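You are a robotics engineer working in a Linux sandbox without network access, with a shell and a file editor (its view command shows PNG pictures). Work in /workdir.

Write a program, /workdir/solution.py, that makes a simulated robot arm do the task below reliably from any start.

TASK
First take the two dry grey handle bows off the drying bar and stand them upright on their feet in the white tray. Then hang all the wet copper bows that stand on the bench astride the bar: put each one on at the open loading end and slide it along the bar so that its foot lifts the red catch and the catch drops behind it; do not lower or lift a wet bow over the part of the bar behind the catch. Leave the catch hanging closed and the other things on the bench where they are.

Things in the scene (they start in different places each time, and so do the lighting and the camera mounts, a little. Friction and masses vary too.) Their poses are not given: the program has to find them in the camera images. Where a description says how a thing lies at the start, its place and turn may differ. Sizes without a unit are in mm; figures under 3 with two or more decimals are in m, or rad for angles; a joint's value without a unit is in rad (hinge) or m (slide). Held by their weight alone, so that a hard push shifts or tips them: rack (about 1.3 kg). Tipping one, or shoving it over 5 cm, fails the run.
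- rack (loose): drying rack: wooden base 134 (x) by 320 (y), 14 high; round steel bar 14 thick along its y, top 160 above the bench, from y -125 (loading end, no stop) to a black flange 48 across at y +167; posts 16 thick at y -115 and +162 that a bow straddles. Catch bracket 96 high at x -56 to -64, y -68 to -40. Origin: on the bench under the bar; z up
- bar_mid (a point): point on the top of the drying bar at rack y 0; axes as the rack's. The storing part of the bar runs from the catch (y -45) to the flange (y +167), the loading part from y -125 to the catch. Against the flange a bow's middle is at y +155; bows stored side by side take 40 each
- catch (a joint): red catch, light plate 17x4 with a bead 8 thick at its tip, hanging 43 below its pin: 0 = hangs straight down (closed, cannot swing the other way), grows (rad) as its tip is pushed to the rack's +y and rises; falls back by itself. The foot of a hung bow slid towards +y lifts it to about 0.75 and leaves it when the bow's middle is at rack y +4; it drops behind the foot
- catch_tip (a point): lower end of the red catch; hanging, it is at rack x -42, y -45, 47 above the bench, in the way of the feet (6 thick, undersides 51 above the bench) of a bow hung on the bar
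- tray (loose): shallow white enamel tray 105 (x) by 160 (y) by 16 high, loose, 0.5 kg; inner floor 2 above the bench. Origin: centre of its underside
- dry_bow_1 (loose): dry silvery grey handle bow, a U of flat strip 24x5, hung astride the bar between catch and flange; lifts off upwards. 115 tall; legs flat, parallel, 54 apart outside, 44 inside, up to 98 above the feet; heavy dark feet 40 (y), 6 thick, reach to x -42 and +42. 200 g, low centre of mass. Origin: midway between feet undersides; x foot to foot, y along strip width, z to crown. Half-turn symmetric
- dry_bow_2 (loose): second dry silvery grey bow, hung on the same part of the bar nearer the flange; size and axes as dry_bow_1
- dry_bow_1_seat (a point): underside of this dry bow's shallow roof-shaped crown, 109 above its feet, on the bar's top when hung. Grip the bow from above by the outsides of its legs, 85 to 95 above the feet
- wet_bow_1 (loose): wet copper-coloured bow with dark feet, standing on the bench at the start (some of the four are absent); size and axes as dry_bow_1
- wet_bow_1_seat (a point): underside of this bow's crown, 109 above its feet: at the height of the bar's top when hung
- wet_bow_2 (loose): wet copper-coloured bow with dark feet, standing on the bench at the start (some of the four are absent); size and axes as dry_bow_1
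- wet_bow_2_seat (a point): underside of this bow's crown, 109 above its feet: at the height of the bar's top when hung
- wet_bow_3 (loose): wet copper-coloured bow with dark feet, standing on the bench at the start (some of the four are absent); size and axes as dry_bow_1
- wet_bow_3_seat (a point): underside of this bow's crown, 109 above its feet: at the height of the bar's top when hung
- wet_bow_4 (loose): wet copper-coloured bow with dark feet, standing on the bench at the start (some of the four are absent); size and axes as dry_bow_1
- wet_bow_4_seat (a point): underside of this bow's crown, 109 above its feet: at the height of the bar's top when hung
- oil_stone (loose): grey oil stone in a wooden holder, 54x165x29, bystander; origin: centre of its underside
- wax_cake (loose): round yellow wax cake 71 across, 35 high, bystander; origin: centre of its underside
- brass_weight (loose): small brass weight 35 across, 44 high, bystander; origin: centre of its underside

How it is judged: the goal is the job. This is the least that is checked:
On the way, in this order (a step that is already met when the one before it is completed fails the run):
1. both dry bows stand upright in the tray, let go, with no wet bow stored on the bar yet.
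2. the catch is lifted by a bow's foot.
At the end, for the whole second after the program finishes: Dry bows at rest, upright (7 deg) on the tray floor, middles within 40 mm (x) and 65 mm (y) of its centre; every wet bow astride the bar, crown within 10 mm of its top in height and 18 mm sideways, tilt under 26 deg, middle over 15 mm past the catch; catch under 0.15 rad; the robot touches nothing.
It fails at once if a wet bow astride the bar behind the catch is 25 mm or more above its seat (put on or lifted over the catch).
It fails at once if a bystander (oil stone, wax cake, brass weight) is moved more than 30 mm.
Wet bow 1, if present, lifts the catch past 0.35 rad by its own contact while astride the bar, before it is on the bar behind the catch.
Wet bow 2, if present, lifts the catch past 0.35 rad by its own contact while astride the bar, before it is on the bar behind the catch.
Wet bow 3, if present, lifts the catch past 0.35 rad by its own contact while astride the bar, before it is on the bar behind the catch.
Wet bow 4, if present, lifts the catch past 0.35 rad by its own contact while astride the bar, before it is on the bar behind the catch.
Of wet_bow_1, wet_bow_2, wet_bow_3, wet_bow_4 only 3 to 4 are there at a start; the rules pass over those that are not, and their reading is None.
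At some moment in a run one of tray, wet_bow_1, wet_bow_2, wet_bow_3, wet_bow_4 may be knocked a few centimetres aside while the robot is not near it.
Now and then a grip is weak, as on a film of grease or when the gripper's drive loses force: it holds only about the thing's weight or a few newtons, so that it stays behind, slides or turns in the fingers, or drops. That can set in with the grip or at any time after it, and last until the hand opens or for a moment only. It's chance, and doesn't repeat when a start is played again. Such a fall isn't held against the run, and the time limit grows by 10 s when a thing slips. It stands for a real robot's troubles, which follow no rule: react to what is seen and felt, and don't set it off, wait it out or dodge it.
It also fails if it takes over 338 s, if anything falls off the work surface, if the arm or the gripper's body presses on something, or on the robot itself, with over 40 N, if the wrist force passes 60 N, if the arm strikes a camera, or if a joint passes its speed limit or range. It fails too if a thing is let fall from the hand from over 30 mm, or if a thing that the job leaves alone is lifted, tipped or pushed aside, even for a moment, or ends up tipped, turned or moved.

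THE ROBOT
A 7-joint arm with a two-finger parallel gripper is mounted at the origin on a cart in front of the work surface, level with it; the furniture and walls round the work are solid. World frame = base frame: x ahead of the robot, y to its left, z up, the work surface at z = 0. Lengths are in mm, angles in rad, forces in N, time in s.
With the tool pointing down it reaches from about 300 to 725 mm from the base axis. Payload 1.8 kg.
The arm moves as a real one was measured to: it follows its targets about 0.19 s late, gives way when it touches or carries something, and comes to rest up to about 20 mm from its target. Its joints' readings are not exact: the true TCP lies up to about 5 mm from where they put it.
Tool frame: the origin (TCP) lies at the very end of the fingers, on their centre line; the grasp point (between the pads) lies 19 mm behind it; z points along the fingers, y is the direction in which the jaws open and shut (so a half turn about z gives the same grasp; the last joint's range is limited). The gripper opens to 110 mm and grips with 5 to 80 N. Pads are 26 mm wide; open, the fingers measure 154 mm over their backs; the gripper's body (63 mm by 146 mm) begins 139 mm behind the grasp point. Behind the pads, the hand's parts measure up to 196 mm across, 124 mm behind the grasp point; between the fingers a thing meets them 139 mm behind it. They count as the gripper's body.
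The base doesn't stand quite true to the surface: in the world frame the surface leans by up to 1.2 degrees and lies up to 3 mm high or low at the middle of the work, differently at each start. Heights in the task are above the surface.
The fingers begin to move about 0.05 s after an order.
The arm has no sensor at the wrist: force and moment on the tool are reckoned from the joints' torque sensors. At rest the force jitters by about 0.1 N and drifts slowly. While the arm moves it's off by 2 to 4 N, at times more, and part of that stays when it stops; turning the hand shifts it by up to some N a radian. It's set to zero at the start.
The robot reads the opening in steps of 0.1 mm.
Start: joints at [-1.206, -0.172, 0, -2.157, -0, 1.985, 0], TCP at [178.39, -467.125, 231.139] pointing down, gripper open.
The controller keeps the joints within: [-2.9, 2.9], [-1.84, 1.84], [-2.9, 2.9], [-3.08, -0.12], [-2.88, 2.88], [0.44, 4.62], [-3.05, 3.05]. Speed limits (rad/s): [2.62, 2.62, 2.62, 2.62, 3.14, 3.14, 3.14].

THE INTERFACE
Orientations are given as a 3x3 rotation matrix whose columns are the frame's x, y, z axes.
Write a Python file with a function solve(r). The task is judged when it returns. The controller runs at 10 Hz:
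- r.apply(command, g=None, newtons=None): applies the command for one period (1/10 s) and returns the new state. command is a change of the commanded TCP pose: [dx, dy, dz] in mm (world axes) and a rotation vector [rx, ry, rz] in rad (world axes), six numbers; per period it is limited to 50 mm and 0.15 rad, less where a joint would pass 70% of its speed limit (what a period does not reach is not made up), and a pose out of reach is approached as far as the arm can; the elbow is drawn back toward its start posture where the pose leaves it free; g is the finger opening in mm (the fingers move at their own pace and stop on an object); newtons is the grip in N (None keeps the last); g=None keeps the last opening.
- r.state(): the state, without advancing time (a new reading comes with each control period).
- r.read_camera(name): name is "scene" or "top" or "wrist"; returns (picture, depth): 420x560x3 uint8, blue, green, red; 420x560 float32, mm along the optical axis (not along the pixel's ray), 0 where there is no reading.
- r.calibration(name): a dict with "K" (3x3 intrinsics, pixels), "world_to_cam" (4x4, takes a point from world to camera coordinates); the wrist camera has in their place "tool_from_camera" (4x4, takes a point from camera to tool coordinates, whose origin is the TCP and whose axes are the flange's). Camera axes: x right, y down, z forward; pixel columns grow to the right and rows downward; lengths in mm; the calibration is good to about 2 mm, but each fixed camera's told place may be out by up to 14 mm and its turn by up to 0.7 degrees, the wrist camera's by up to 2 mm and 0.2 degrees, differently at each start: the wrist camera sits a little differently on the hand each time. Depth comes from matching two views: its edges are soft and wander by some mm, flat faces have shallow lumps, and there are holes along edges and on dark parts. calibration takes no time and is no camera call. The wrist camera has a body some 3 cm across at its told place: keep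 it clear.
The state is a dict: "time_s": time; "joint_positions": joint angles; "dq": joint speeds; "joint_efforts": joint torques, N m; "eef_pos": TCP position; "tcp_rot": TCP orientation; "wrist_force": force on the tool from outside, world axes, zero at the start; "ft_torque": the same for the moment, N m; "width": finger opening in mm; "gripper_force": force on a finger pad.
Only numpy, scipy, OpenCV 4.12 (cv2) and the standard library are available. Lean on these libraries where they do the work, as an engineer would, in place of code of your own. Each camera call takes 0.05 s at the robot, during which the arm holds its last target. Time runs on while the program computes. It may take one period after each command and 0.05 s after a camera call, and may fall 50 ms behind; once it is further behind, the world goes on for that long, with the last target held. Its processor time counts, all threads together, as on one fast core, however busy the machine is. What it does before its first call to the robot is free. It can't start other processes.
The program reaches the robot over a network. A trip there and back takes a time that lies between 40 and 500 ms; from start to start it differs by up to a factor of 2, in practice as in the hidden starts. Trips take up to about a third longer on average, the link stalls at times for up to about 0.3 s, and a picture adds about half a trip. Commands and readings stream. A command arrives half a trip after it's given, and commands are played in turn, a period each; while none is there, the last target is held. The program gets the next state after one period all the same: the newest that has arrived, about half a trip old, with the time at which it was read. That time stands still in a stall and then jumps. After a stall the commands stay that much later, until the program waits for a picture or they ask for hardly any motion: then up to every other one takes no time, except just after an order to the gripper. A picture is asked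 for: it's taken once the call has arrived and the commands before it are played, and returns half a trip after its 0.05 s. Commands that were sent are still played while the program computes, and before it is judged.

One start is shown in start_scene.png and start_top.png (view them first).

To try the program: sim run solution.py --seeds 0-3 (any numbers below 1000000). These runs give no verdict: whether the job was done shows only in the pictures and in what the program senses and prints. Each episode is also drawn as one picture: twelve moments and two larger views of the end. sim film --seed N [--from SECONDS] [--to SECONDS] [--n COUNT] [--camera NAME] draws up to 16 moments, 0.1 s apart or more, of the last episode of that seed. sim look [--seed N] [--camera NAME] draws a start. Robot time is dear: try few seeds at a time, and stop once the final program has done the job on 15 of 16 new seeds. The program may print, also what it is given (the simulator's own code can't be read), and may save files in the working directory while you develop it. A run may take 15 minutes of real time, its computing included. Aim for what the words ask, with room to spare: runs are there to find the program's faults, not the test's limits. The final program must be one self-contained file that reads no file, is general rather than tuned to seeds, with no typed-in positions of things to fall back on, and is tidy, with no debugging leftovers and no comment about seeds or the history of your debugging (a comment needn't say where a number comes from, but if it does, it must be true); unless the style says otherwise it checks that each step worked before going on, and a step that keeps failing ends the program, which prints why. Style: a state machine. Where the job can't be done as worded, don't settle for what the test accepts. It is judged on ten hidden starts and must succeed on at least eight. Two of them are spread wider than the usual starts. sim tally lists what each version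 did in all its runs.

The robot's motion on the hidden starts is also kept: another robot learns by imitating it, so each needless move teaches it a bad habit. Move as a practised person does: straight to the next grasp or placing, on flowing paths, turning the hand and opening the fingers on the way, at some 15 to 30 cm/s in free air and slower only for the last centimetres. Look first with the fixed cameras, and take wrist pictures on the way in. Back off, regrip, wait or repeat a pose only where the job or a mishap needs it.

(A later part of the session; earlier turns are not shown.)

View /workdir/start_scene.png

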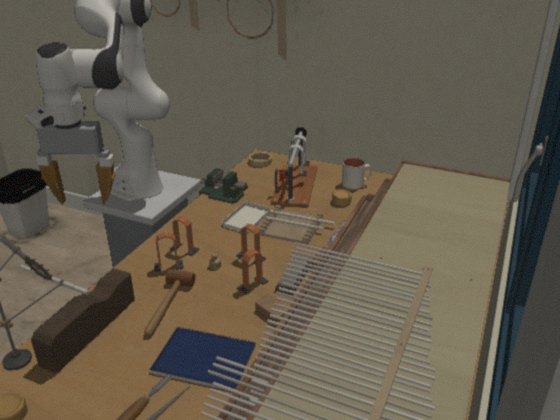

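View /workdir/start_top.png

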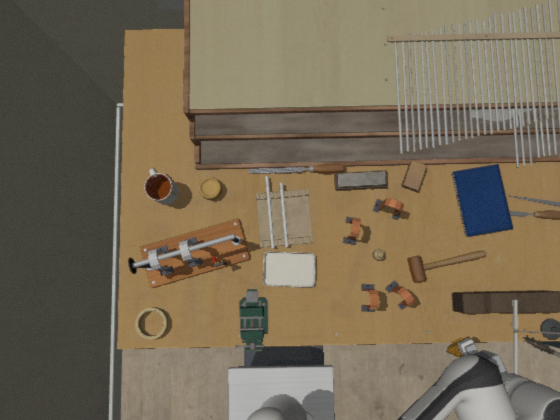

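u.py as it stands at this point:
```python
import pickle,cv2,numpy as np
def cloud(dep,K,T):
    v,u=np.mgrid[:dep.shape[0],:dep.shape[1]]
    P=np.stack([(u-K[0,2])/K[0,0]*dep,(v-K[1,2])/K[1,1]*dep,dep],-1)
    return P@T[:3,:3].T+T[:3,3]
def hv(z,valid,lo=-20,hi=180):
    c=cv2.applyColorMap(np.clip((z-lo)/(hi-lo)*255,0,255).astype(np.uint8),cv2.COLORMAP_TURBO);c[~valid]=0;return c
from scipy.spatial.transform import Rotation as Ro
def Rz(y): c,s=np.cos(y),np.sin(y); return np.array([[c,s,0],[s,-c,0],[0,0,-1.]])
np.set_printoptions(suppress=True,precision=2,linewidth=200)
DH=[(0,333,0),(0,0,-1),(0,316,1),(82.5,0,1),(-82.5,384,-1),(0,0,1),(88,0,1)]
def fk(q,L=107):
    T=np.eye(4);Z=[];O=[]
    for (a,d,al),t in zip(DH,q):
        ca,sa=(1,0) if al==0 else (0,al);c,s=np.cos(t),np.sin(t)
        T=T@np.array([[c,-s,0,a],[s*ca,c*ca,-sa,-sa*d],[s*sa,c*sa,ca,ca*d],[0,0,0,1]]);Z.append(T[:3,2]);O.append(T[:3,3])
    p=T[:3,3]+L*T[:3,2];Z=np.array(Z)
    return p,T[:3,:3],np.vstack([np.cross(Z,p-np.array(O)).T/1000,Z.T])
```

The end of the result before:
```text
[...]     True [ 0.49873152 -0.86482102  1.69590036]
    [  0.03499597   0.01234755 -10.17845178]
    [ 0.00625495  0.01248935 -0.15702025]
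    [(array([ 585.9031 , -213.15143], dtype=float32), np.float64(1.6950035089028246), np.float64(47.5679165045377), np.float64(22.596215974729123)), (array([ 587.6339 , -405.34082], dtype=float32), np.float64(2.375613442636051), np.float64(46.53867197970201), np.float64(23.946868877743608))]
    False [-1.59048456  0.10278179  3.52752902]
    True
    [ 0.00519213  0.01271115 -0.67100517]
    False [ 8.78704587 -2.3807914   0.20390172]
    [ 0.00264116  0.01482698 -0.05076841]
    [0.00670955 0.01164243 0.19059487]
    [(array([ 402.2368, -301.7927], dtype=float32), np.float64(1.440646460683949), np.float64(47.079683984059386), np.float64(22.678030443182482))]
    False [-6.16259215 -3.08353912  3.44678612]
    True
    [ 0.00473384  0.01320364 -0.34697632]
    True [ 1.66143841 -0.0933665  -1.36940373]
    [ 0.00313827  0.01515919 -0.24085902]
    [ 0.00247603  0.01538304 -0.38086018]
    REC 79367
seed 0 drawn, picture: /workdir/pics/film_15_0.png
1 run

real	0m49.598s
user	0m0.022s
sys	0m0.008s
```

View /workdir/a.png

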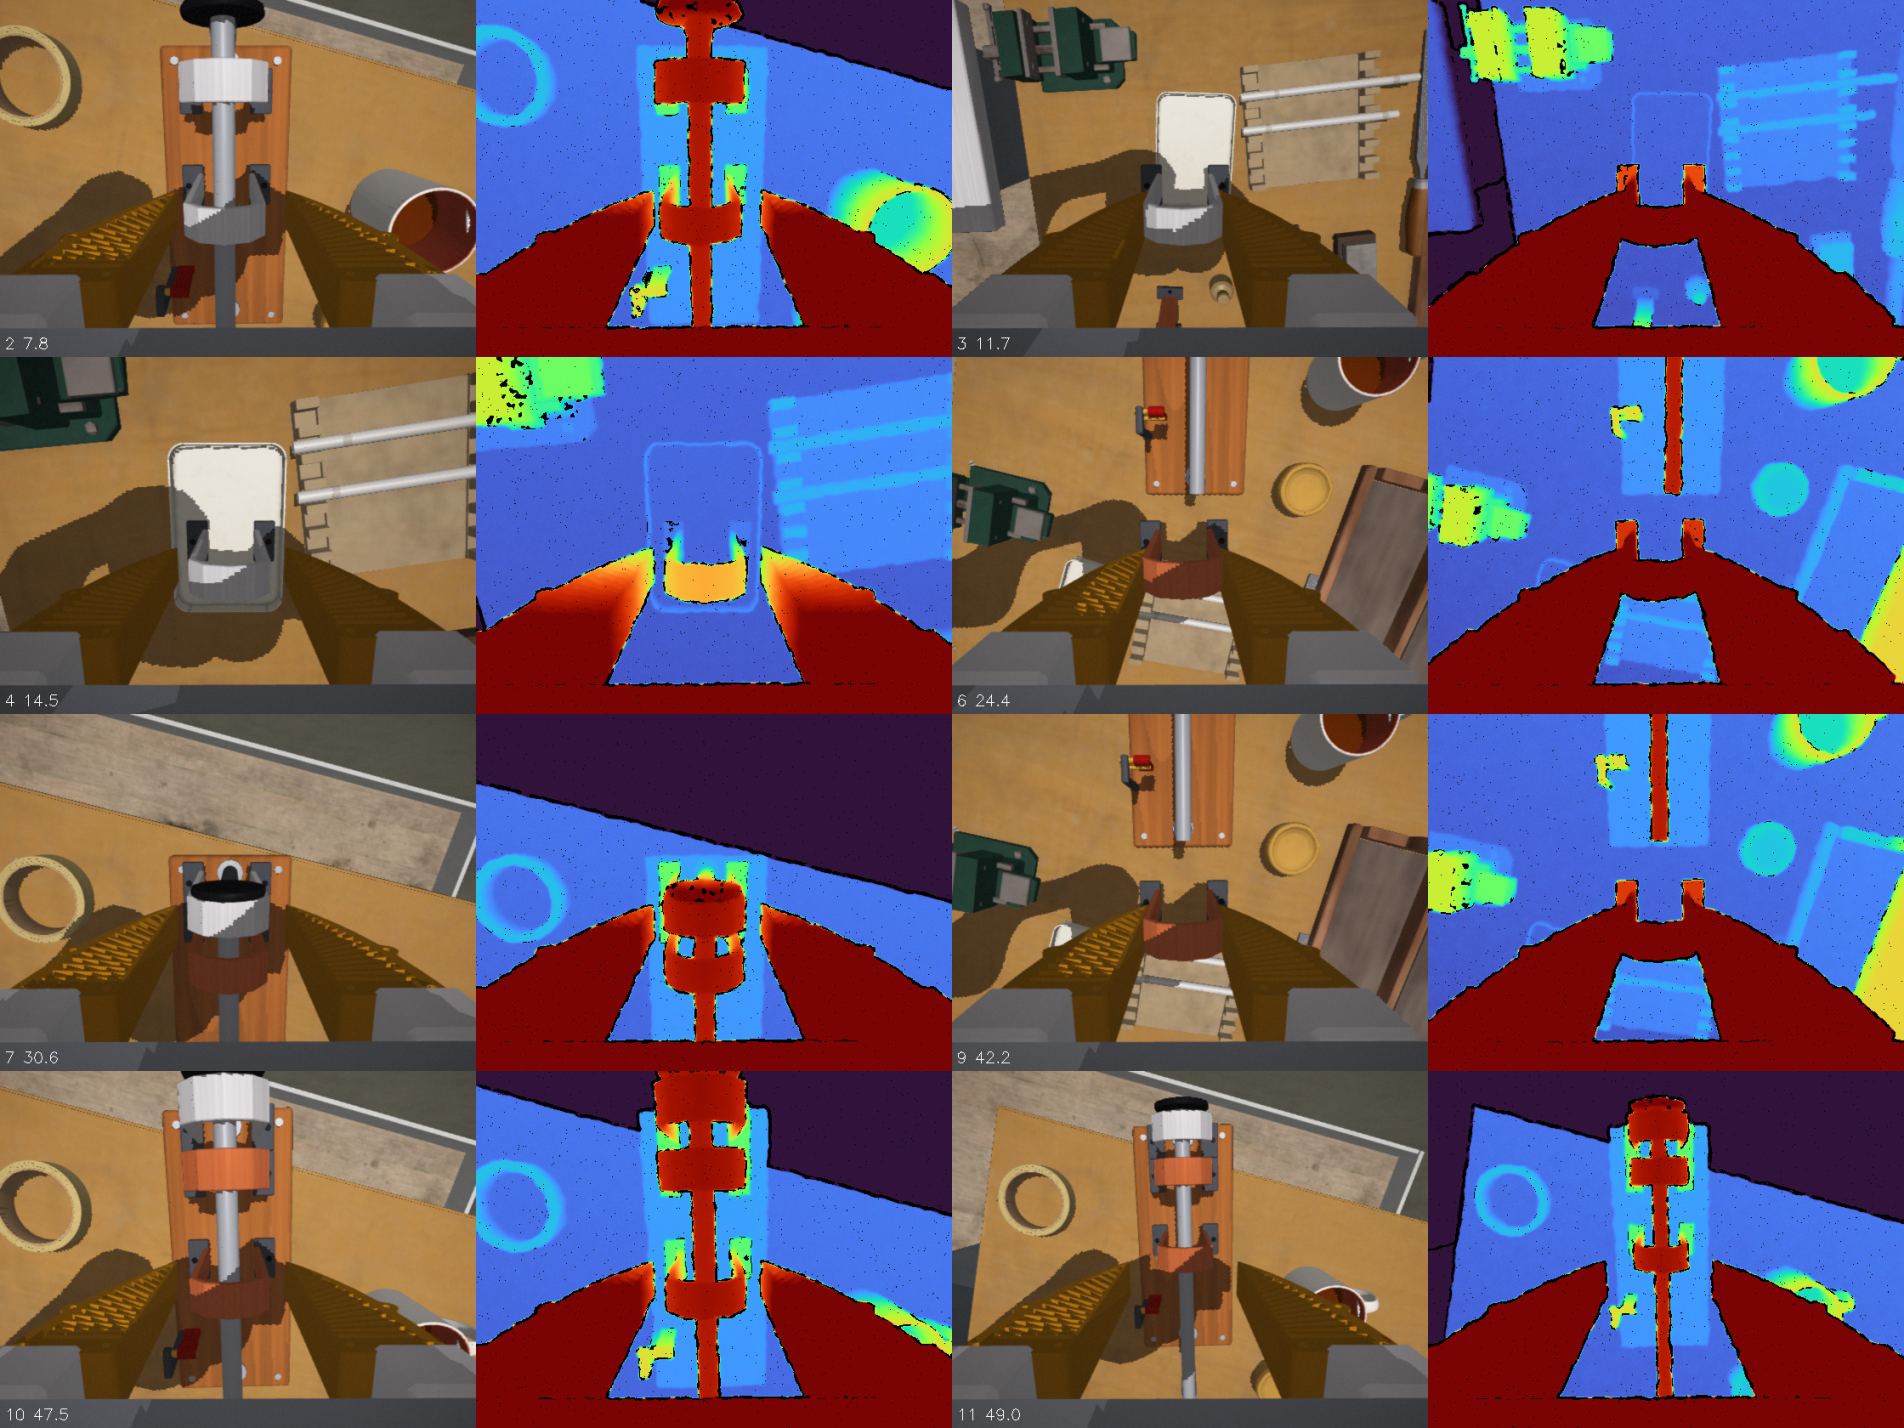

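```bash
cd /workdir; cat > lg.py <<'E'
from u import *
import sys
np.set_printoptions(precision=1)
d=pickle.load(open(f'data/r{sys.argv[1]}.pkl','rb'));a,b=float(sys.argv[2]),float(sys.argv[3]);pi={p['i'] for p in d['pics']}
for i,l in enumerate(d['log']):
    s=l['s']
    if a<=s['time_s']<=b:
        if i in pi:print('  picture')
        R=l['want'][1]
        print(f"{s['time_s']:.2f}",l['tag'],l['pose'][:3],'e',R.T@(s['eef_pos']-l['want'][0]),np.degrees(Ro.from_matrix(R.T@s['tcp_rot']).as_rotvec()),'tr',R.T@l['trim'][:3],'F',s['wrist_force'],round(s['width'],1),round(s['gripper_force'],1),l['drag'].round().astype(int))
E
python3 lg.py 79367 15 26.5;python3 lg.py 79367 42 48
```

```text
15.00  [456.6 -66.1 130.2] e [-1.   7.9 55.9] [ 0.  -0.4 -0. ] tr [ 2.3  9.4 -5.7] F [-4.9 -6.9 -2.3] 80.0 0.0 [-1 -1 -1  1 -1 -1  1]
15.10  [460.  -69.7 145.5] e [ 2.2  8.2 62.4] [-0.8 -0.3 -1.9] tr [ 2.8  7.8 -5.8] F [-4.5 -7.  -1.8] 80.0 0.0 [-1 -1 -1  1 -1 -1  1]
15.21  [465.9 -76.  153.4] e [ 8.2  3.6 54.4] [-1.3 -0.2 -5.2] tr [ 3.5  6.1 -5.8] F [-4.2 -7.6 -0.8] 80.0 0.0 [-1  0 -1  1 -1 -1  1]
15.30  [473.9 -84.5 156.1] e [15.  -6.2 40.2] [-1.5  0.  -9.7] tr [ 4.1  4.5 -5.8] F [-3.4 -7.5 -1.6] 80.0 0.0 [-1  0 -1  1 -1 -1  1]
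15.38  [484.4 -95.7 156.9] e [ 20.3 -20.5  24.4] [ -1.6   0.2 -15.5] tr [ 4.4  3.  -6. ] F [-4.5 -7.2 -1.7] 80.0 0.0 [-1  1 -1  1  0 -1  1]
15.49  [ 497.  -109.   157.8] e [ 20.6 -37.4   6.5] [ -1.8   0.5 -20.9] tr [ 4.2  1.6 -6. ] F [-5.1 -6.3 -0.1] 80.0 0.0 [-1  1 -1  1  0 -1  1]
15.56  [ 509.8 -122.7  158.8] e [ 16.6 -55.1  -0.2] [ -1.8   0.6 -26.3] tr [ 3.7  0.4 -5.2] F [-4.5 -6.8 -0.3] 80.0 0.0 [-1  1 -1  1  1 -1  1]
15.70  [ 522.6 -136.3  159.8] e [  4.2 -65.4  -5.9] [ -1.5   0.6 -27.3] tr [ 3.2 -0.6 -4.4] F [-3.7 -4.2 -0.2] 80.0 0.0 [-1  1 -1  1  1 -1  1]
15.80  [ 535.4 -149.9  160.8] e [ -7.9 -72.6  -5.7] [ -1.2   0.6 -28.5] tr [ 3.1 -1.2 -3.6] F [-5.4 -4.2 -1.6] 80.0 0.0 [-1  1 -1  1  1 -1  1]
15.88  [ 548.3 -163.6  161.7] e [-19.8 -78.5  -4.7] [ -1.    0.7 -30.6] tr [ 3.1 -1.6 -3. ] F [-6.3 -3.9 -0.6] 80.0 0.0 [-1  1 -1  1  1 -1  1]
16.00  [ 561.  -177.1  162.7] e [-29.5 -72.9  -3.4] [ -0.6   0.7 -28.6] tr [ 3.2 -1.9 -2.5] F [-6.  -3.8 -0.4] 80.0 0.0 [-1  1 -1  1  1 -1  1]
16.10  [ 571.8 -188.6  163.5] e [-36.2 -67.6  -2.1] [ -0.3   0.6 -27.4] tr [ 3.4 -2.2 -2. ] F [-5.9 -3.5 -0.8] 80.0 0.0 [-1  1 -1  1  1 -1  1]
16.19  [ 580.2 -197.5  164.2] e [-39.2 -60.8  -1.2] [ -0.1   0.5 -25.4] tr [ 3.5 -2.4 -1.7] F [-5.  -4.  -1.1] 80.0 0.0 [-1  1 -1  1  1 -1  1]
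16.30  [ 586.2 -203.9  164.6] e [-36.1 -49.7  -0.7] [  0.    0.3 -21. ] tr [ 3.7 -2.6 -1.4] F [-6.1 -3.3 -0.6] 80.0 0.0 [-1  1 -1  1  1 -1  1]
16.39  [ 589.8 -207.7  164.9] e [-31.1 -39.7  -0.3] [  0.1   0.2 -16.8] tr [ 3.9 -2.6 -1.3] F [-6.3 -3.1 -0.7] 80.0 0.0 [-1  1 -1  1  1 -1  1]
16.48  [ 591. -209.  165.] e [-24.6 -29.8   0. ] [  0.2   0.1 -12.6] tr [ 4.1 -2.5 -1.1] F [-4.  -2.  -0.8] 80.0 0.0 [-1  1 -1  1  1 -1  1]
16.59  [ 591. -209.  165.] e [-15.1 -17.3   0.8] [ 0.2 -0.  -7. ] tr [ 4.4 -2.4 -1. ] F [-4.9 -2.  -0.8] 80.0 0.0 [-1  1 -1  1  1 -1  1]
16.69  [ 591. -209.  165.] e [-8.9 -9.9  1.7] [ 0.2 -0.2 -3.7] tr [ 4.4 -2.4 -1. ] F [-5.9 -1.6 -1.1] 80.0 0.0 [-1  1 -1  1  1 -1  1]
16.80  [ 591. -209.  165.] e [-4.2 -5.   2.7] [ 0.2 -0.3 -1.6] tr [ 4.4 -2.4 -1. ] F [-5.2 -1.6 -1.7] 80.0 0.0 [-1  1 -1  1  1 -1  1]
16.90  [ 591. -209.  165.] e [-1.7 -2.7  3.2] [ 0.2 -0.4 -0.6] tr [ 4.4 -2.4 -1. ] F [-4.7 -1.9 -1. ] 80.0 0.0 [-1  1 -1  1  1 -1  1]
  picture
17.31  [ 586.  -209.2  169.4] e [-0.1 -1.6  0.3] [ 0.   1.2 -0. ] tr [ 4.4 -2.4 -1.1] F [-5.3 -1.9 -1. ] 80.0 0.0 [ 0  1 -1  1  0 -1  1]
17.40  [ 586.  -210.   162.1] e [-0.1 -2.3 -7. ] [ 0.   1.2 -0.2] tr [ 4.4 -2.2 -1.7] F [-5.2 -2.  -1. ] 80.0 0.0 [ 0  1 -1  0  1  0  1]
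17.53  [ 585.9 -211.2  149.9] e [ -0.2  -3.7 -19.2] [ 0.1  1.1 -0.4] tr [ 4.4 -2.1 -2.2] F [-5.3 -2.4 -1.3] 80.0 0.0 [-1  1 -1 -1  1  1  1]
17.62  [ 585.9 -212.2  135.7] e [ -1.6  -6.2 -33. ] [ 0.4  0.5 -0.6] tr [ 4.4 -1.8 -2.6] F [-5.6 -2.3 -1.3] 80.0 0.0 [-1  1 -1 -1  1  1  1]
17.73  [ 585.9 -212.9  121.5] e [ -1.1  -7.5 -43.5] [ 0.6  0.1 -0.7] tr [ 4.8 -1.1 -2.6] F [-5.1 -1.9  0.1] 80.0 0.0 [-1  1 -1 -1  1  1  1]
17.82  [ 585.9 -213.1  107.3] e [ -2.5  -8.3 -50.6] [ 0.8 -0.4 -0.6] tr [ 5.1 -0.3 -2.6] F [-5.9 -0.9  0.7] 80.0 0.0 [-1  1 -1 -1  1  1  1]
17.93  [ 585.9 -213.2   93.1] e [ -2.5  -6.7 -51.2] [ 0.9 -0.8 -0.3] tr [ 5.7  0.7 -2.7] F [-4.7 -1.6  0.4] 80.0 0.0 [-1  1 -1 -1  1  1  0]
18.02  [ 585.9 -213.2   80.9] e [ -2.2  -4.4 -47.7] [ 0.9 -0.9 -0.2] tr [ 6.1  1.5 -2.7] F [-3.7 -2.   1.1] 80.0 0.0 [-1  1 -1 -1  1  1  0]
18.13  [ 585.9 -213.2   73.5] e [ -1.9  -2.6 -37.3] [ 0.8 -1.  -0.1] tr [ 6.4  2.  -2.7] F [-4.  -1.4  0.3] 80.0 0.0 [-1  1  0 -1  1  1  0]
18.23  [ 585.9 -213.2   71. ] e [ -1.4  -1.5 -24.4] [ 0.7 -1.  -0. ] tr [ 6.7  2.3 -2.7] F [-5.5 -2.6 -0.2] 80.0 0.0 [-1  1  0 -1  1  1  0]
18.33  [ 585.9 -213.2   71. ] e [ -1.   -1.  -10.6] [ 0.6 -0.9 -0. ] tr [ 6.9  2.5 -2.9] F [-4.4 -3.3 -0.8] 80.0 0.0 [-1  1  0 -1  1  1  0]
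18.38  [ 585.9 -213.2   71. ] e [-0.9 -0.9 -5.6] [ 0.6 -0.9 -0. ] tr [ 7.   2.6 -3.5] F [-4.9 -2.9 -0.2] 80.0 0.0 [-1  1  0 -1  1  1  0]
18.53  [ 585.9 -213.2   71. ] e [-0.6 -0.8  7. ] [ 0.5 -0.8 -0. ] tr [ 7.2  2.7 -3.9] F [-4.4 -2.8  0.7] 80.0 0.0 [-1  1  0 -1  1  1  0]
18.64  [ 585.9 -213.2   71. ] e [-0.3 -0.7  9.3] [ 0.4 -0.6 -0. ] tr [ 7.2  2.8 -5.2] F [-5.1 -2.4  0.8] 80.0 0.0 [-1  1  0 -1  1  1  0]
18.69  [ 585.9 -213.2   71. ] e [ 0.1 -0.5  9.2] [ 0.4 -0.5 -0. ] tr [ 7.3  3.  -6.7] F [-5.1 -2.3  0.7] 80.0 0.0 [-1  1  0 -1  1  1  0]
18.83  [ 585.9 -213.2   71. ] e [1.6 0.3 8.9] [ 0.3 -0.3 -0. ] tr [ 7.3  3.1 -8.2] F [-5.3 -2.2  0.1] 80.0 0.0 [-1  1  0 -1  1  1  0]
18.91  [ 585.9 -213.2   71. ] e [2.2 0.6 8.7] [ 0.3 -0.2 -0. ] tr [ 6.9  3.  -9.8] F [-4.8 -2.7 -0. ] 80.0 0.0 [-1  1  0 -1  1  1  0]
19.02  [ 585.9 -213.2   71. ] e [3.  0.9 8.5] [ 0.2 -0.   0. ] tr [  6.5   2.9 -11.4] F [-4.9 -2.8 -0.2] 80.0 0.0 [-1  1  0 -1  1  1  0]
19.12  [ 585.9 -213.2   71. ] e [3.6 1.2 8.2] [0.2 0.1 0. ] tr [  5.9   2.7 -13. ] F [-4.8 -2.6 -0.3] 80.0 0.0 [-1  1  0 -1  1  1  0]
19.21  [ 585.9 -213.2   71. ] e [4.1 1.3 7.4] [0.2 0.2 0. ] tr [  5.2   2.5 -14.6] F [-4.8 -2.3 -0.7] 80.0 0.0 [-1  1  0 -1  1  1  0]
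19.32  [ 585.9 -213.2   71. ] e [4.6 1.4 5.8] [0.2 0.3 0. ] tr [  4.3   2.2 -16.1] F [-4.9 -2.3 -1.1] 80.0 0.0 [-1  1  0 -1  1  1  0]
19.43  [ 585.9 -213.2   71. ] e [5.  1.3 3.8] [0.2 0.5 0. ] tr [  3.4   1.9 -17.3] F [-4.8 -2.4 -1.5] 80.0 0.0 [-1  1  0 -1  1  1  0]
19.52  [ 585.9 -213.2   71. ] e [5.  1.1 2.4] [0.1 0.6 0. ] tr [  2.4   1.7 -18. ] F [-4.5 -2.3 -1.3] 80.0 0.0 [-1  1  0 -1  1  1  0]
19.60  [ 585.9 -213.2   71. ] e [4.9 0.9 1. ] [0.1 0.7 0. ] tr [  1.4   1.4 -18.5] F [-4.  -1.8 -1.3] 80.0 0.0 [-1  1  0 -1  1  1  0]
19.73  [ 585.9 -213.2   71. ] e [ 4.6  0.4 -1. ] [0.1 0.8 0. ] tr [  0.4   1.3 -18.7] F [-4.1 -1.8 -0.7] 80.0 0.0 [-1  1  0 -1  1  1  0]
19.83  [ 585.9 -213.2   71. ] e [ 4.3  0.1 -2.3] [ 0.1  0.9 -0. ] tr [ -0.5   1.2 -18.5] F [-4.1 -1.9 -0.8] 80.0 0.0 [-1  1  0 -1  1  1  0]
19.93  [ 585.9 -213.2   71. ] e [ 3.7 -0.  -3.1] [ 0.   0.9 -0.1] tr [ -1.3   1.2 -18.1] F [-4.1 -1.8 -0.8] 80.0 0.0 [-1  1  0 -1  1  1  0]
20.01  [ 585.9 -213.2   71. ] e [ 3.2 -0.1 -3.4] [ 0.   0.9 -0.1] tr [ -2.1   1.2 -17.5] F [-4.1 -1.7 -0.6] 80.0 0.0 [-1  1  0 -1  1  1  0]
20.07  [ 585.9 -213.2   71. ] e [ 2.7 -0.1 -3.7] [-0.   0.8 -0.2] tr [ -2.7   1.2 -16.8] F [-3.8 -1.4 -0.5] 80.0 0.0 [-1  1  0 -1  1  1  0]
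20.23  [ 585.9 -213.2   71. ] e [ 1.6 -0.1 -3.5] [-0.1  0.7 -0.3] tr [ -3.2   1.2 -16. ] F [-3.9 -1.6 -0.4] 80.0 0.0 [-1  1  0 -1  1  1  0]
20.32  [ 585.9 -213.2   71. ] e [ 1.  -0.1 -3.1] [-0.2  0.6 -0.3] tr [ -3.6   1.2 -15.3] F [-3.7 -1.6 -0.3] 80.0 0.0 [-1  1  0 -1  1  1  0]
20.43  [ 585.9 -213.2   71. ] e [ 0.3 -0.  -2.6] [-0.2  0.5 -0.3] tr [ -3.6   1.2 -15.3] F [-3.4 -1.9 -0.2] 80.0 0.0 [-1  1  0 -1  1  1  0]
20.53  [ 585.9 -213.2   71. ] e [-0.2 -0.  -2.2] [-0.3  0.4 -0.3] tr [ -3.6   1.2 -15.3] F [-3.2 -1.9 -0.2] 78.4 0.0 [-1  1  0 -1  1  1  0]
20.58  [ 585.9 -213.2   71. ] e [-0.5 -0.  -2.1] [-0.3  0.4 -0.2] tr [ -3.6   1.2 -15.3] F [-3.2 -1.7 -0.1] 65.8 0.0 [-1  1  0 -1  1  1  0]
20.73  [ 585.9 -213.2   71. ] e [-0.7 -0.  -1.9] [-0.3  0.4 -0.2] tr [ -3.6   1.2 -15.3] F [-3.2 -1.7  1. ] 51.9 40.0 [-1  1  0 -1  1  1  0]
20.82  [ 585.9 -213.2   71. ] e [-0.7 -0.  -1.9] [-0.3  0.4 -0.2] tr [ -3.6   1.2 -15.3] F [-3.3 -1.8  1. ] 51.9 40.0 [-1  1  0 -1  1  1  0]
20.91  [ 585.9 -213.2   73.6] e [-0.7 -0.1  0.7] [-0.3  0.4 -0.2] tr [ -3.6   1.2 -15.3] F [-3.3 -1.7  1.2] 51.9 40.0 [-1  0  0 -1  1  0  0]
21.02  [ 585.9 -213.2   81.2] e [-0.7 -0.1  8.3] [-0.3  0.4 -0.2] tr [ -3.4   1.2 -15. ] F [-3.3 -1.6  1.2] 51.9 40.0 [-1 -1 -1  0  1 -1  0]
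21.12  [ 585.9 -213.2   93.8] e [-0.7 -0.  21. ] [-0.3  0.4 -0.2] tr [ -3.3   1.3 -14.6] F [-3.3 -1.7  1.2] 51.9 40.0 [-1 -1 -1  1  0 -1  0]
21.23  [ 585.9 -213.2  111.6] e [-0.7 -0.1 38.5] [-0.3  0.4 -0.2] tr [ -3.1   1.3 -14.4] F [-2.9 -1.8 -1.9] 51.9 40.0 [-1 -1 -1  1  0 -1  0]
21.33  [ 585.9 -213.2  134.5] e [-1.7 -0.5 59.7] [-0.3  0.2 -0.2] tr [ -3.    1.3 -14.4] F [-3.8 -1.4 -3.2] 51.9 40.0 [-1 -1 -1  1 -1 -1  1]
21.43  [ 585.9 -213.2  161.1] e [-1.7 -0.4 78.4] [-0.3  0.1 -0.2] tr [ -2.7   1.4 -14.4] F [-4.2 -0.5 -4.5] 51.9 40.0 [-1 -1 -1  1 -1 -1  1]
21.53  [ 585.9 -213.1  185.6] e [ 0.3  0.9 87.5] [-0.4  0.2 -0.2] tr [ -2.4   1.5 -14.4] F [-4.7 -1.1 -4.5] 51.9 40.0 [-1 -1 -1  1 -1 -1  1]
21.63  [ 585.7 -209.9  204.6] e [ 1.4  5.4 86.4] [-0.6  0.2  0.7] tr [ -2.4   1.3 -14.4] F [-4.3 -1.9 -5.1] 51.9 40.0 [ 0 -1  0  1 -1 -1  0]
21.71  [ 585.2 -201.   216.7] e [ 0.3 15.1 81. ] [-0.7  0.2  3.2] tr [ -2.7   0.9 -14.4] F [-4.8 -1.4 -4.2] 51.9 40.0 [ 1 -1  0  0 -1 -1 -1]
21.80  [ 584.4 -186.   222.8] e [-3.9 30.3 63.5] [-0.8  0.1  7.4] tr [ -2.9   0.4 -14.4] F [-4.  -0.9 -2.8] 51.9 40.0 [ 1 -1  1 -1 -1 -1 -1]
21.93  [ 583.2 -165.4  223.1] e [-13.2  49.4  28.6] [-0.9  0.1 13.2] tr [ -3.   -0.2 -14.4] F [-4.8 -2.3 -1.2] 51.9 40.0 [ 1 -1  1 -1 -1  0 -1]
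22.02  [ 581.8 -140.1  222. ] e [-29.3  67.9   7.3] [-0.9  0.  19.8] tr [ -2.8  -1.3 -14.1] F [-5.  -2.9 -1. ] 51.9 40.0 [ 1 -1  1 -1 -1  1 -1]
22.13  [ 580.3 -114.   221. ] e [-48.9  76.8  -8.3] [-0.7 -0.2 24.9] tr [ -2.4  -2.3 -13.4] F [-4.9 -3.7 -1.7] 51.9 40.0 [ 1 -1  1 -1 -1  1 -1]
22.15  [578.9 -87.8 219.9] e [-73.9  88.4 -10.7] [-0.6 -0.3 31.7] tr [ -1.5  -3.1 -12.7] F [-5.4 -3.4 -1.7] 51.9 40.0 [ 1 -1  1 -1 -1  1 -1]
22.15  [577.4 -61.7 218.8] e [-103.6   96.3  -11.8] [-0.6 -0.4 39. ] tr [ -0.7  -3.5 -12. ] F [-5.4 -3.4 -1.7] 51.9 40.0 [ 1 -1  1 -1 -1  1 -1]
22.41  [575.9 -35.5 217.8] e [-95.7  70.4 -14.4] [ 0.5 -0.7 33.1] tr [ -0.2  -3.6 -12. ] F [-4.1 -4.2 -2. ] 51.9 40.0 [ 1 -1  1 -1 -1  1 -1]
22.51  [574.5  -9.4 216.7] e [-103.7   58.2  -12.8] [ 1.  -0.8 34.4] tr [  0.3  -3.6 -11.6] F [-4.7 -1.7 -2.4] 51.9 40.0 [ 1 -1  1 -1 -1  1 -1]
22.63  [573.   16.8 215.6] e [-111.4   44.8  -12.1] [ 1.2 -0.9 35.5] tr [  0.6  -3.5 -11.2] F [-5.  -5.2 -2.6] 51.9 40.0 [ 1 -1  1 -1 -1  1 -1]
22.73  [571.5  42.9 214.6] e [-122.    31.2  -12. ] [ 1.3 -0.7 36.5] tr [  0.9  -3.4 -10.9] F [-4.5 -6.1 -2.9] 51.9 40.0 [ 1 -1  1 -1 -1  1 -1]
22.82  [570.1  68.8 213.5] e [-129.1   15.6  -12. ] [ 1.4 -0.6 37.4] tr [  1.3  -3.3 -10.6] F [-4.7 -4.6 -1.8] 51.9 40.0 [ 1 -1  1 -1 -1  1 -1]
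22.93  [568.8  91.1 212.6] e [-123.3    1.   -11.5] [ 1.5 -0.5 35.8] tr [  1.5  -3.1 -10.3] F [-5.  -5.8 -2.5] 51.9 40.0 [ 1 -1  1 -1 -1  1 -1]
23.03  [567.9 108.3 211.9] e [-112.4   -9.2  -10.9] [ 1.5 -0.4 33.3] tr [  1.7  -2.9 -10. ] F [-4.7 -7.6 -1.8] 51.9 40.0 [ 1 -1  1 -1 -1  1 -1]
23.11  [567.2 120.7 211.4] e [-103.3  -15.6  -10.3] [ 1.4 -0.3 31.2] tr [ 1.7 -2.8 -9.8] F [-4.5 -7.4 -1.8] 51.9 40.0 [ 1 -1  1 -1 -1  1 -1]
23.20  [566.7 128.  211.1] e [-85.7 -17.4  -9.3] [ 1.4 -0.2 26.5] tr [ 1.7 -2.7 -9.6] F [-5.7 -5.7 -2.2] 51.9 40.0 [ 1 -1  1 -1 -1  1 -1]
23.32  [566.6 130.5 211. ] e [-58.7 -14.9  -7.7] [ 1.3 -0.2 19. ] tr [ 1.5 -2.6 -9.3] F [-2.8 -6.4 -2.3] 51.9 40.0 [ 1 -1  1 -1 -1  1 -1]
23.43  [566.6 130.5 211. ] e [-33.4 -12.   -6.6] [ 1.2 -0.2 11.9] tr [ 1.3 -2.4 -9.1] F [-3.5 -6.4 -1.8] 51.9 40.0 [ 1 -1  1 -1 -1  1 -1]
23.52  [566.6 130.5 211. ] e [-18.1 -10.5  -6.2] [ 1.2 -0.2  7.5] tr [ 1.3 -2.4 -9.1] F [-2.9 -6.6 -1.9] 51.9 40.0 [ 1 -1  1 -1 -1  1 -1]
23.62  [566.6 130.5 211. ] e [-6.6 -9.4 -6.2] [ 1.  -0.3  3.9] tr [ 1.3 -2.4 -9.1] F [-2.9 -8.  -3. ] 51.9 40.0 [ 1 -1  1 -1 -1  1 -1]
23.73  [566.6 130.5 211. ] e [-0.1 -8.5 -6.1] [ 0.9 -0.3  1.6] tr [ 1.3 -2.4 -9.1] F [-3.  -8.6 -2. ] 51.9 40.0 [ 1 -1  1 -1 -1  1 -1]
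23.79  [566.6 130.5 211. ] e [ 1.4 -8.2 -6. ] [ 0.9 -0.3  0.9] tr [ 1.3 -2.4 -9.1] F [-2.9 -8.4 -2.1] 51.9 40.0 [ 1 -1  1 -1 -1  1 -1]
  picture
24.48  [566.1 131.8 209.7] e [-2.2 -7.4 -7.8] [ 0.7 -0.4 -0.2] tr [ 1.3 -2.4 -9.1] F [-2.4 -8.2 -2.8] 51.9 40.0 [ 1  0  1 -1 -1  1  0]
24.57  [565.2 135.4 202.5] e [ -5.8  -7.4 -14.9] [ 0.7 -0.4 -0.2] tr [ 1.4 -1.  -8. ] F [-2.4 -8.1 -2.7] 51.9 40.0 [ 1  0  1 -1 -1  1  0]
24.65  [563.8 141.3 190.7] e [-11.9  -7.4 -26.7] [ 0.7 -0.4 -0.2] tr [ 1.4  0.5 -6.9] F [-2.5 -8.1 -2.5] 51.9 40.0 [ 1  1  1 -1 -1  1  1]
24.77  [562.3 147.9 177.5] e [-18.7  -8.1 -38.8] [ 0.7 -0.5 -0.2] tr [ 1.6  1.9 -5.9] F [-2.7 -8.1 -1.9] 51.9 40.0 [ 1  1  1 -1 -1  1  1]
24.88  [560.7 154.6 164.3] e [-24.3  -8.6 -46.5] [ 0.8 -0.4 -0.3] tr [ 1.7  3.5 -5.1] F [-3.3 -8.4 -0.8] 51.9 40.0 [ 1  1  1 -1 -1  1  1]
24.99  [559.1 161.3 151.3] e [-27.6  -8.3 -48.1] [ 0.9 -0.3 -0.4] tr [ 1.8  5.1 -5.1] F [-2.  -8.6 -1.5] 51.9 40.0 [ 1  1  1 -1 -1  1  1]
25.08  [557.1 169.7 140.2] e [-31.4  -7.8 -47.1] [ 1.  -0.2 -0.4] tr [ 2.1  6.6 -5.3] F [-2.3 -7.6 -2.3] 51.9 40.0 [ 1  1  1 -1 -1  1  1]
25.18  [554.7 179.9 132.2] e [-35.4  -6.5 -41.1] [ 1.  -0.  -0.3] tr [ 2.6  7.8 -5.5] F [-2.5 -7.7 -2.8] 51.9 40.0 [ 1  1  1 -1 -1  1  1]
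25.28  [552.  191.  127.4] e [-39.3  -5.1 -31.8] [ 0.9  0.1 -0.3] tr [ 3.1  8.7 -5.8] F [-2.7 -8.1 -1.6] 51.9 40.0 [ 1  1  1 -1 -1  1  1]
25.38  [549.3 202.  125.3] e [-43.4  -4.1 -21.6] [ 0.8  0.3 -0.2] tr [ 3.6  9.4 -6.1] F [-1.8 -8.1 -1.8] 51.9 40.0 [ 1  1  1 -1 -1  1  1]
25.48  [546.8 212.7 125. ] e [-44.8  -3.1  -9.3] [ 0.8  0.4 -0.1] tr [ 4.2  9.9 -6.6] F [-2.1 -8.2 -1.4] 51.9 40.0 [ 1  1  1 -1 -1  1  1]
25.58  [544.2 223.3 125. ] e [-45.4  -2.5  -0.6] [ 0.7  0.4 -0.1] tr [ 4.9 10.3 -7.5] F [-1.8 -8.5 -2. ] 51.9 40.0 [ 1  1  1  0 -1  1  1]
25.66  [541.7 233.9 125. ] e [-48.5   0.5   0.8] [ 0.2  0.3 -0.1] tr [ 5.4 10.6 -8.5] F [-1.3 -8.4 -0.3] 51.9 40.0 [ 1  1  1  0 -1  1  1]
25.78  [539.1 244.5 125. ] e [-44.8   1.4   1.1] [-0.2  0.3 -0. ] tr [ 5.8 10.5 -9.5] F [-2.  -8.2  0.8] 51.9 40.0 [ 1  1  1  1 -1  1  1]
25.78  [536.6 255.  125. ] e [-55.7   1.4   1.1] [-0.2  0.3 -0. ] tr [  5.9  10.3 -10.1] F [-2.  -8.2  0.8] 51.9 40.0 [ 1  1  1  1 -1  0  1]
25.98  [534.  265.6 125. ] e [-42.9   0.6   0.4] [-0.5  0.1 -0. ] tr [  5.9  10.3 -10.1] F [-2.3 -8.3 -1. ] 51.9 40.0 [ 1  1  1  1 -1  0  1]
26.08  [531.4 276.2 125. ] e [-42.5   1.4  -1.7] [-0.8  0.  -0. ] tr [  5.9  10.2 -10.3] F [-2.5 -7.9 -1.3] 51.9 40.0 [ 1  1  1  1 -1  0  1]
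26.18  [528.9 286.8 125. ] e [-43.6   3.4  -4.8] [-1.2  0.  -0.1] tr [  5.9  10.  -10.2] F [-2.6 -8.3 -1.8] 51.9 40.0 [ 1  1  1  1 -1 -1  1]
26.28  [526.3 297.4 125. ] e [-46.3   4.9  -6.9] [-1.5  0.  -0. ] tr [ 5.9  9.5 -9.5] F [-2.5 -8.5 -2.9] 51.9 40.0 [ 1  1  1  1 -1 -1  1]
26.38  [523.8 308.  125. ] e [-48.5   5.4  -7.3] [-1.6  0.   0. ] tr [ 5.9  8.8 -8.5] F [-3.1 -9.4 -2.8] 51.9 40.0 [ 1  1  1  1 -1 -1  1]
26.45  [521.2 318.5 125. ] e [-52.6   5.3  -6.9] [-1.7  0.   0. ] tr [ 5.9  8.  -7.5] F [-2.6 -9.3 -2.3] 51.9 40.0 [ 1  1  1  1 -1 -1  1]
  picture
42.36  [565.9 132.1 210. ] e [ 0.2  2.  -4.5] [-1.   0.5  0.8] tr [ 0.2 -0.7 -8. ] F [-2.9 -7.3 -3.5] 51.9 40.0 [ 1  1  1  0  1  1 -1]
42.45  [565.1 135.7 202.7] e [ -3.3   2.  -11.7] [-1.   0.5  0.8] tr [-0.1 -1.1 -7.6] F [-2.8 -7.3 -3.5] 51.9 40.0 [1 1 1 0 1 1 0]
42.54  [563.7 141.6 190.8] e [ -9.3   2.  -23.6] [-1.   0.5  0.8] tr [-0.5 -1.6 -7.2] F [-2.8 -7.3 -3.2] 51.9 40.0 [ 1  1  1 -1  0  1  1]
42.66  [562.1 148.2 177.5] e [-15.8   1.7 -35.7] [-0.8  0.5  0.8] tr [-0.8 -2.  -6.8] F [-2.2 -7.6 -2.7] 51.9 40.0 [ 1  1  1 -1 -1  1  1]
42.76  [560.6 154.8 164.2] e [-20.8  -0.1 -44. ] [-0.3  0.6  0.6] tr [-1.2 -2.3 -6.6] F [-1.1 -7.8 -1.2] 51.9 40.0 [ 1  1  1 -1 -1  1  1]
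42.85  [559.  161.6 151.1] e [-24.5  -5.1 -47.5] [0.7 0.6 0.3] tr [-1.5 -2.3 -6.5] F [-1.8 -7.2 -0.9] 51.9 40.0 [ 1  1  1 -1 -1  1  1]
42.96  [557. 170. 140.] e [-28.7  -9.7 -43.9] [1.7 0.4 0. ] tr [-1.5 -1.5 -6.5] F [-2.6 -8.1 -2.1] 51.9 40.0 [ 1  1  1 -1 -1  1  1]
43.07  [554.6 180.3 132. ] e [-33.6 -11.3 -36. ] [ 2.2  0.  -0.3] tr [-1.  -0.1 -6.7] F [-2.8 -8.1 -1.7] 51.9 40.0 [ 1  1  1 -1 -1  1  1]
43.15  [551.9 191.4 127.2] e [-39.7 -11.7 -28.7] [ 2.4 -0.2 -0.4] tr [-0.4  1.3 -7. ] F [-1.8 -8.3 -2.1] 51.9 40.0 [ 1  1  1 -1 -1  1  1]
43.23  [549.2 202.5 125.2] e [-45.7 -11.7 -20.5] [ 2.4 -0.3 -0.5] tr [ 0.4  2.5 -7.5] F [-2.4 -7.6 -2.1] 51.9 40.0 [ 1  1  1 -1 -1  1  1]
43.36  [546.6 213.2 125. ] e [-45.  -11.   -5.7] [ 2.3 -0.5 -0.6] tr [ 1.2  3.8 -8.2] F [-2.5 -6.8 -3.2] 51.9 40.0 [ 1  1  1 -1 -1  1  1]
43.44  [544.1 223.9 125. ] e [-48.   -9.9   0.8] [ 2.1 -0.7 -0.7] tr [ 1.9  5.  -9.2] F [ -2.  -10.7  -2.5] 51.9 40.0 [ 1  1  1  0 -1  1  1]
43.53  [541.5 234.5 125. ] e [-54.   -8.8   4.4] [ 1.9 -1.2 -0.6] tr [  2.6   6.3 -10.2] F [ -2.1 -11.9  -2.4] 51.9 40.0 [ 1  1  1  1 -1  1  1]
43.66  [538.9 245.1 125. ] e [-54.7  -7.2   5.1] [ 1.5 -1.4 -0.4] tr [  3.4   7.5 -11.3] F [ -2.2 -12.1  -3.2] 51.9 40.0 [ 1  1  1  1 -1  0  1]
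43.74  [536.4 255.8 125. ] e [-56.9  -6.    4.7] [ 1.1 -1.4 -0.4] tr [  3.8   8.5 -12.4] F [ -2.9 -11.4  -2.8] 51.9 40.0 [ 1  1  1  1 -1  0  1]
43.86  [533.8 266.4 125. ] e [-53.5  -3.9   3. ] [ 0.5 -1.3 -0.3] tr [  4.    9.3 -13.5] F [ -2.1 -11.2  -4.2] 51.9 40.0 [ 1  1  1  1 -1 -1  1]
43.88  [531.2 277.1 125. ] e [-62.4  -3.6   2.5] [ 0.5 -1.3 -0.3] tr [  4.    9.9 -14.2] F [ -1.4 -11.6  -4.4] 51.9 40.0 [ 1  1  1  1 -1 -1  1]
44.01  [528.7 287.7 125. ] e [-56.6  -0.9  -1.9] [-0.1 -1.2 -0.3] tr [  4.1  10.4 -14.8] F [-1.7 -9.5 -2.6] 51.9 40.0 [ 1  1  1  1 -1 -1  1]
44.13  [526.1 298.3 125. ] e [-50.4   0.6  -5.8] [-0.7 -1.1 -0.5] tr [  4.1  10.6 -14.6] F [-2.  -8.2 -3.7] 51.9 40.0 [ 1  1  1  1 -1 -1  1]
44.26  [523.5 309.  125. ] e [-47.6   0.4  -7.9] [-0.9 -1.  -0.5] tr [  4.1  10.5 -13.8] F [-2.6 -8.2 -3.1] 51.9 40.0 [ 1  1  1  1 -1 -1  1]
44.33  [521.  319.6 125. ] e [-52.5   0.4  -8.3] [-1.  -1.  -0.5] tr [  4.1  10.4 -12.7] F [-3.2 -7.8 -3.4] 51.9 40.0 [ 1  1  1  1 -1 -1  1]
44.44  [518.4 330.2 125. ] e [-53.1   0.8  -8.5] [-1.2 -0.8 -0.4] tr [  4.   10.4 -11.5] F [-2.7 -8.2 -3.5] 51.9 40.0 [ 1  1  1  1 -1 -1  1]
44.50  [515.8 340.9 125. ] e [-58.5   1.1  -8.4] [-1.2 -0.8 -0.4] tr [  4.   10.2 -10.3] F [-2.4 -8.3 -3.6] 51.9 40.0 [ 1  1  1  1 -1 -1  1]
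44.66  [513.3 351.5 125. ] e [-52.8   1.9  -7.4] [-1.3 -0.6 -0.3] tr [ 4.  10.1 -9.2] F [-2.8 -8.1 -2.1] 51.9 40.0 [ 1  1  1  1 -1 -1  1]
44.76  [510.7 362.1 125. ] e [-52.8   2.3  -6.2] [-1.3 -0.4 -0.3] tr [ 4.   9.8 -8.1] F [-3.1 -8.5 -3.5] 51.9 40.0 [ 1  1  1  1 -1 -1  1]
44.86  [508.1 372.8 125. ] e [-52.7   2.7  -4.8] [-1.3 -0.3 -0.2] tr [ 4.   9.5 -7.2] F [-2.6 -8.9 -2.8] 51.9 40.0 [ 1  1  1  1 -1 -1  1]
44.92  [505.6 383.4 125. ] e [-57.3   2.7  -3.9] [-1.2 -0.2 -0.2] tr [ 4.   9.1 -6.5] F [-2.2 -8.1 -3.4] 51.9 40.0 [ 1  1  1  1 -1 -1  1]
45.05  [503.7 391.3 125. ] e [-50.9   2.6  -2.1] [-1.  -0.  -0.1] tr [ 4.   8.7 -5.9] F [-1.7 -9.  -3.5] 51.9 40.0 [ 1  1  1  1 -1 -1  1]
45.16  [503. 394. 125.] e [-41.6   2.3  -0.8] [-0.9  0.1 -0.1] tr [ 4.   8.3 -5.6] F [-2.1 -9.3 -3.8] 51.9 40.0 [ 1  1  1  1 -1 -1  1]
45.24  [503. 394. 125.] e [-32.4   1.9   0.1] [-0.7  0.2 -0. ] tr [ 4.   8.  -5.5] F [-2.2 -9.1 -3.8] 51.9 40.0 [ 1  1  1  1 -1 -1  1]
45.35  [503. 394. 125.] e [-20.5   1.4   0.9] [-0.5  0.2 -0. ] tr [ 4.   7.7 -5.5] F [-2.9 -7.9 -3.4] 51.9 40.0 [ 1  1  1  1 -1 -1  1]
45.46  [503. 394. 125.] e [-10.6   1.1   1.5] [-0.3  0.3 -0. ] tr [ 4.   7.5 -5.6] F [-2.8 -7.9 -3.1] 51.9 40.0 [ 1  1  1  1 -1 -1  1]
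45.56  [503. 394. 125.] e [-5.7  1.5  1.6] [-0.2  0.3 -0. ] tr [ 4.   7.3 -5.9] F [-3.3 -8.2 -1.6] 51.9 40.0 [ 1  1  1  1 -1 -1  1]
45.56  [503. 394. 125.] e [-5.7  1.5  1.6] [-0.2  0.3 -0. ] tr [ 4.   7.  -6.2] F [-3.3 -8.2 -1.6] 51.9 40.0 [ 1  1  1  1 -1 -1  1]
45.73  [503. 394. 125.] e [-6.1  2.5  1.4] [-0.1  0.1  0.1] tr [ 4.   7.  -6.2] F [-3.3 -7.8 -2.1] 51.9 40.0 [ 1  1  1  1 -1 -1  1]
45.85  [503. 394. 125.] e [-7.9  3.3  1.1] [-0.  -0.1  0.2] tr [ 4.   6.5 -6.5] F [-3.3 -7.1 -2.3] 51.9 40.0 [ 1  1  1  1 -1 -1  1]
45.94  [503. 394. 125.] e [-8.6  3.5  1. ] [ 0.  -0.2  0.3] tr [ 4.7  5.9 -6.7] F [-3.1 -6.9 -2.6] 51.9 40.0 [ 1  1  1  1 -1 -1  1]
46.06  [503. 394. 125.] e [-8.8  3.5  1. ] [ 0.1 -0.2  0.3] tr [ 6.   5.2 -6.9] F [-3.2 -6.9 -2.6] 51.9 40.0 [ 1  1  1  1 -1 -1  1]
46.15  [503. 394. 125.] e [-8.6  3.3  1. ] [ 0.1 -0.3  0.3] tr [ 7.4  4.5 -7.1] F [-3.2 -7.  -2.5] 51.9 40.0 [ 1  1  1  1 -1 -1  1]
46.23  [503. 394. 125.] e [-8.5  3.2  1.1] [ 0.1 -0.3  0.4] tr [ 9.   3.8 -7.3] F [-3.2 -7.1 -2.4] 51.9 40.0 [ 1  1  1  1 -1 -1  1]
46.35  [503. 394. 125.] e [-7.8  2.8  1.1] [ 0.1 -0.3  0.4] tr [10.6  3.2 -7.5] F [-3.  -7.4 -2.6] 51.9 40.0 [ 1  1  1  1 -1 -1  1]
46.46  [503. 394. 125.] e [-6.6  2.3  1.2] [ 0.1 -0.3  0.3] tr [12.1  2.6 -7.8] F [-2.9 -7.6 -3.1] 51.9 40.0 [ 1  1  1  1 -1 -1  1]
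46.56  [503. 394. 125.] e [-5.   1.5  1.3] [ 0.1 -0.2  0.3] tr [13.4  2.2 -8. ] F [-2.6 -8.1 -3.1] 51.9 40.0 [ 1  1  1  1 -1 -1  1]
46.66  [503. 394. 125.] e [-3.3  0.7  1.4] [ 0.2 -0.2  0.2] tr [14.4  1.9 -8.3] F [-2.4 -8.  -2.8] 51.9 40.0 [ 1  1  1  1 -1 -1  1]
46.76  [503. 394. 125.] e [-1.7  0.1  1.4] [ 0.2 -0.2  0.1] tr [15.1  1.7 -8.6] F [-2.2 -8.2 -2.8] 51.9 40.0 [ 1  1  1  1 -1 -1  1]
46.81  [503. 394. 125.] e [-0.8 -0.2  1.3] [ 0.2 -0.1  0.1] tr [15.4  1.7 -8.8] F [-1.9 -8.1 -2.7] 51.9 40.0 [ 1  1  1  1 -1 -1  1]
46.96  [503. 394. 125.] e [ 1.2 -0.9  1.2] [ 0.2 -0.1 -0. ] tr [15.4  1.7 -8.8] F [-2.  -8.1 -2.7] 51.9 40.0 [ 1  1  1  1 -1 -1  1]
47.06  [503. 394. 125.] e [ 2.3 -1.2  1.1] [ 0.2 -0.1 -0. ] tr [15.4  1.7 -8.8] F [-1.9 -7.6 -2.9] 53.6 6.1 [ 1  1  1  1 -1 -1  1]
47.10  [503. 394. 125.] e [ 2.7 -1.1  0.8] [ 0.2 -0.  -0. ] tr [15.4  1.7 -8.8] F [-2.2 -7.8 -1. ] 63.5 0.0 [ 1  1  1  1 -1 -1  1]
  picture
47.59  [502.8 394.2 127.6] e [4.8 1.8 0.3] [-0.3 -0.   0.1] tr [15.4  1.7 -8.8] F [-3.  -7.3 -0.5] 80.0 0.0 [ 1  0  1  1  0 -1  0]
47.68  [502.8 394.2 135.6] e [4.8 1.8 8.3] [-0.3 -0.   0.1] tr [14.5  1.3 -8.3] F [-3.1 -7.3 -0.4] 80.0 0.0 [ 1  0  1  1  0 -1  0]
47.81  [502.8 394.2 148.8] e [ 5.   1.9 21.4] [-0.3  0.   0.1] tr [13.5  1.  -7.9] F [-2.9 -7.7 -0.7] 80.0 0.0 [ 0 -1  1  1  1 -1  0]
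47.90  [502.8 394.2 167.4] e [ 6.4  2.5 38.6] [-0.3  0.3  0.3] tr [12.5  0.6 -7.6] F [-2.4 -7.2 -0.9] 80.0 0.0 [ 0 -1  1  1  1 -1 -1]
```

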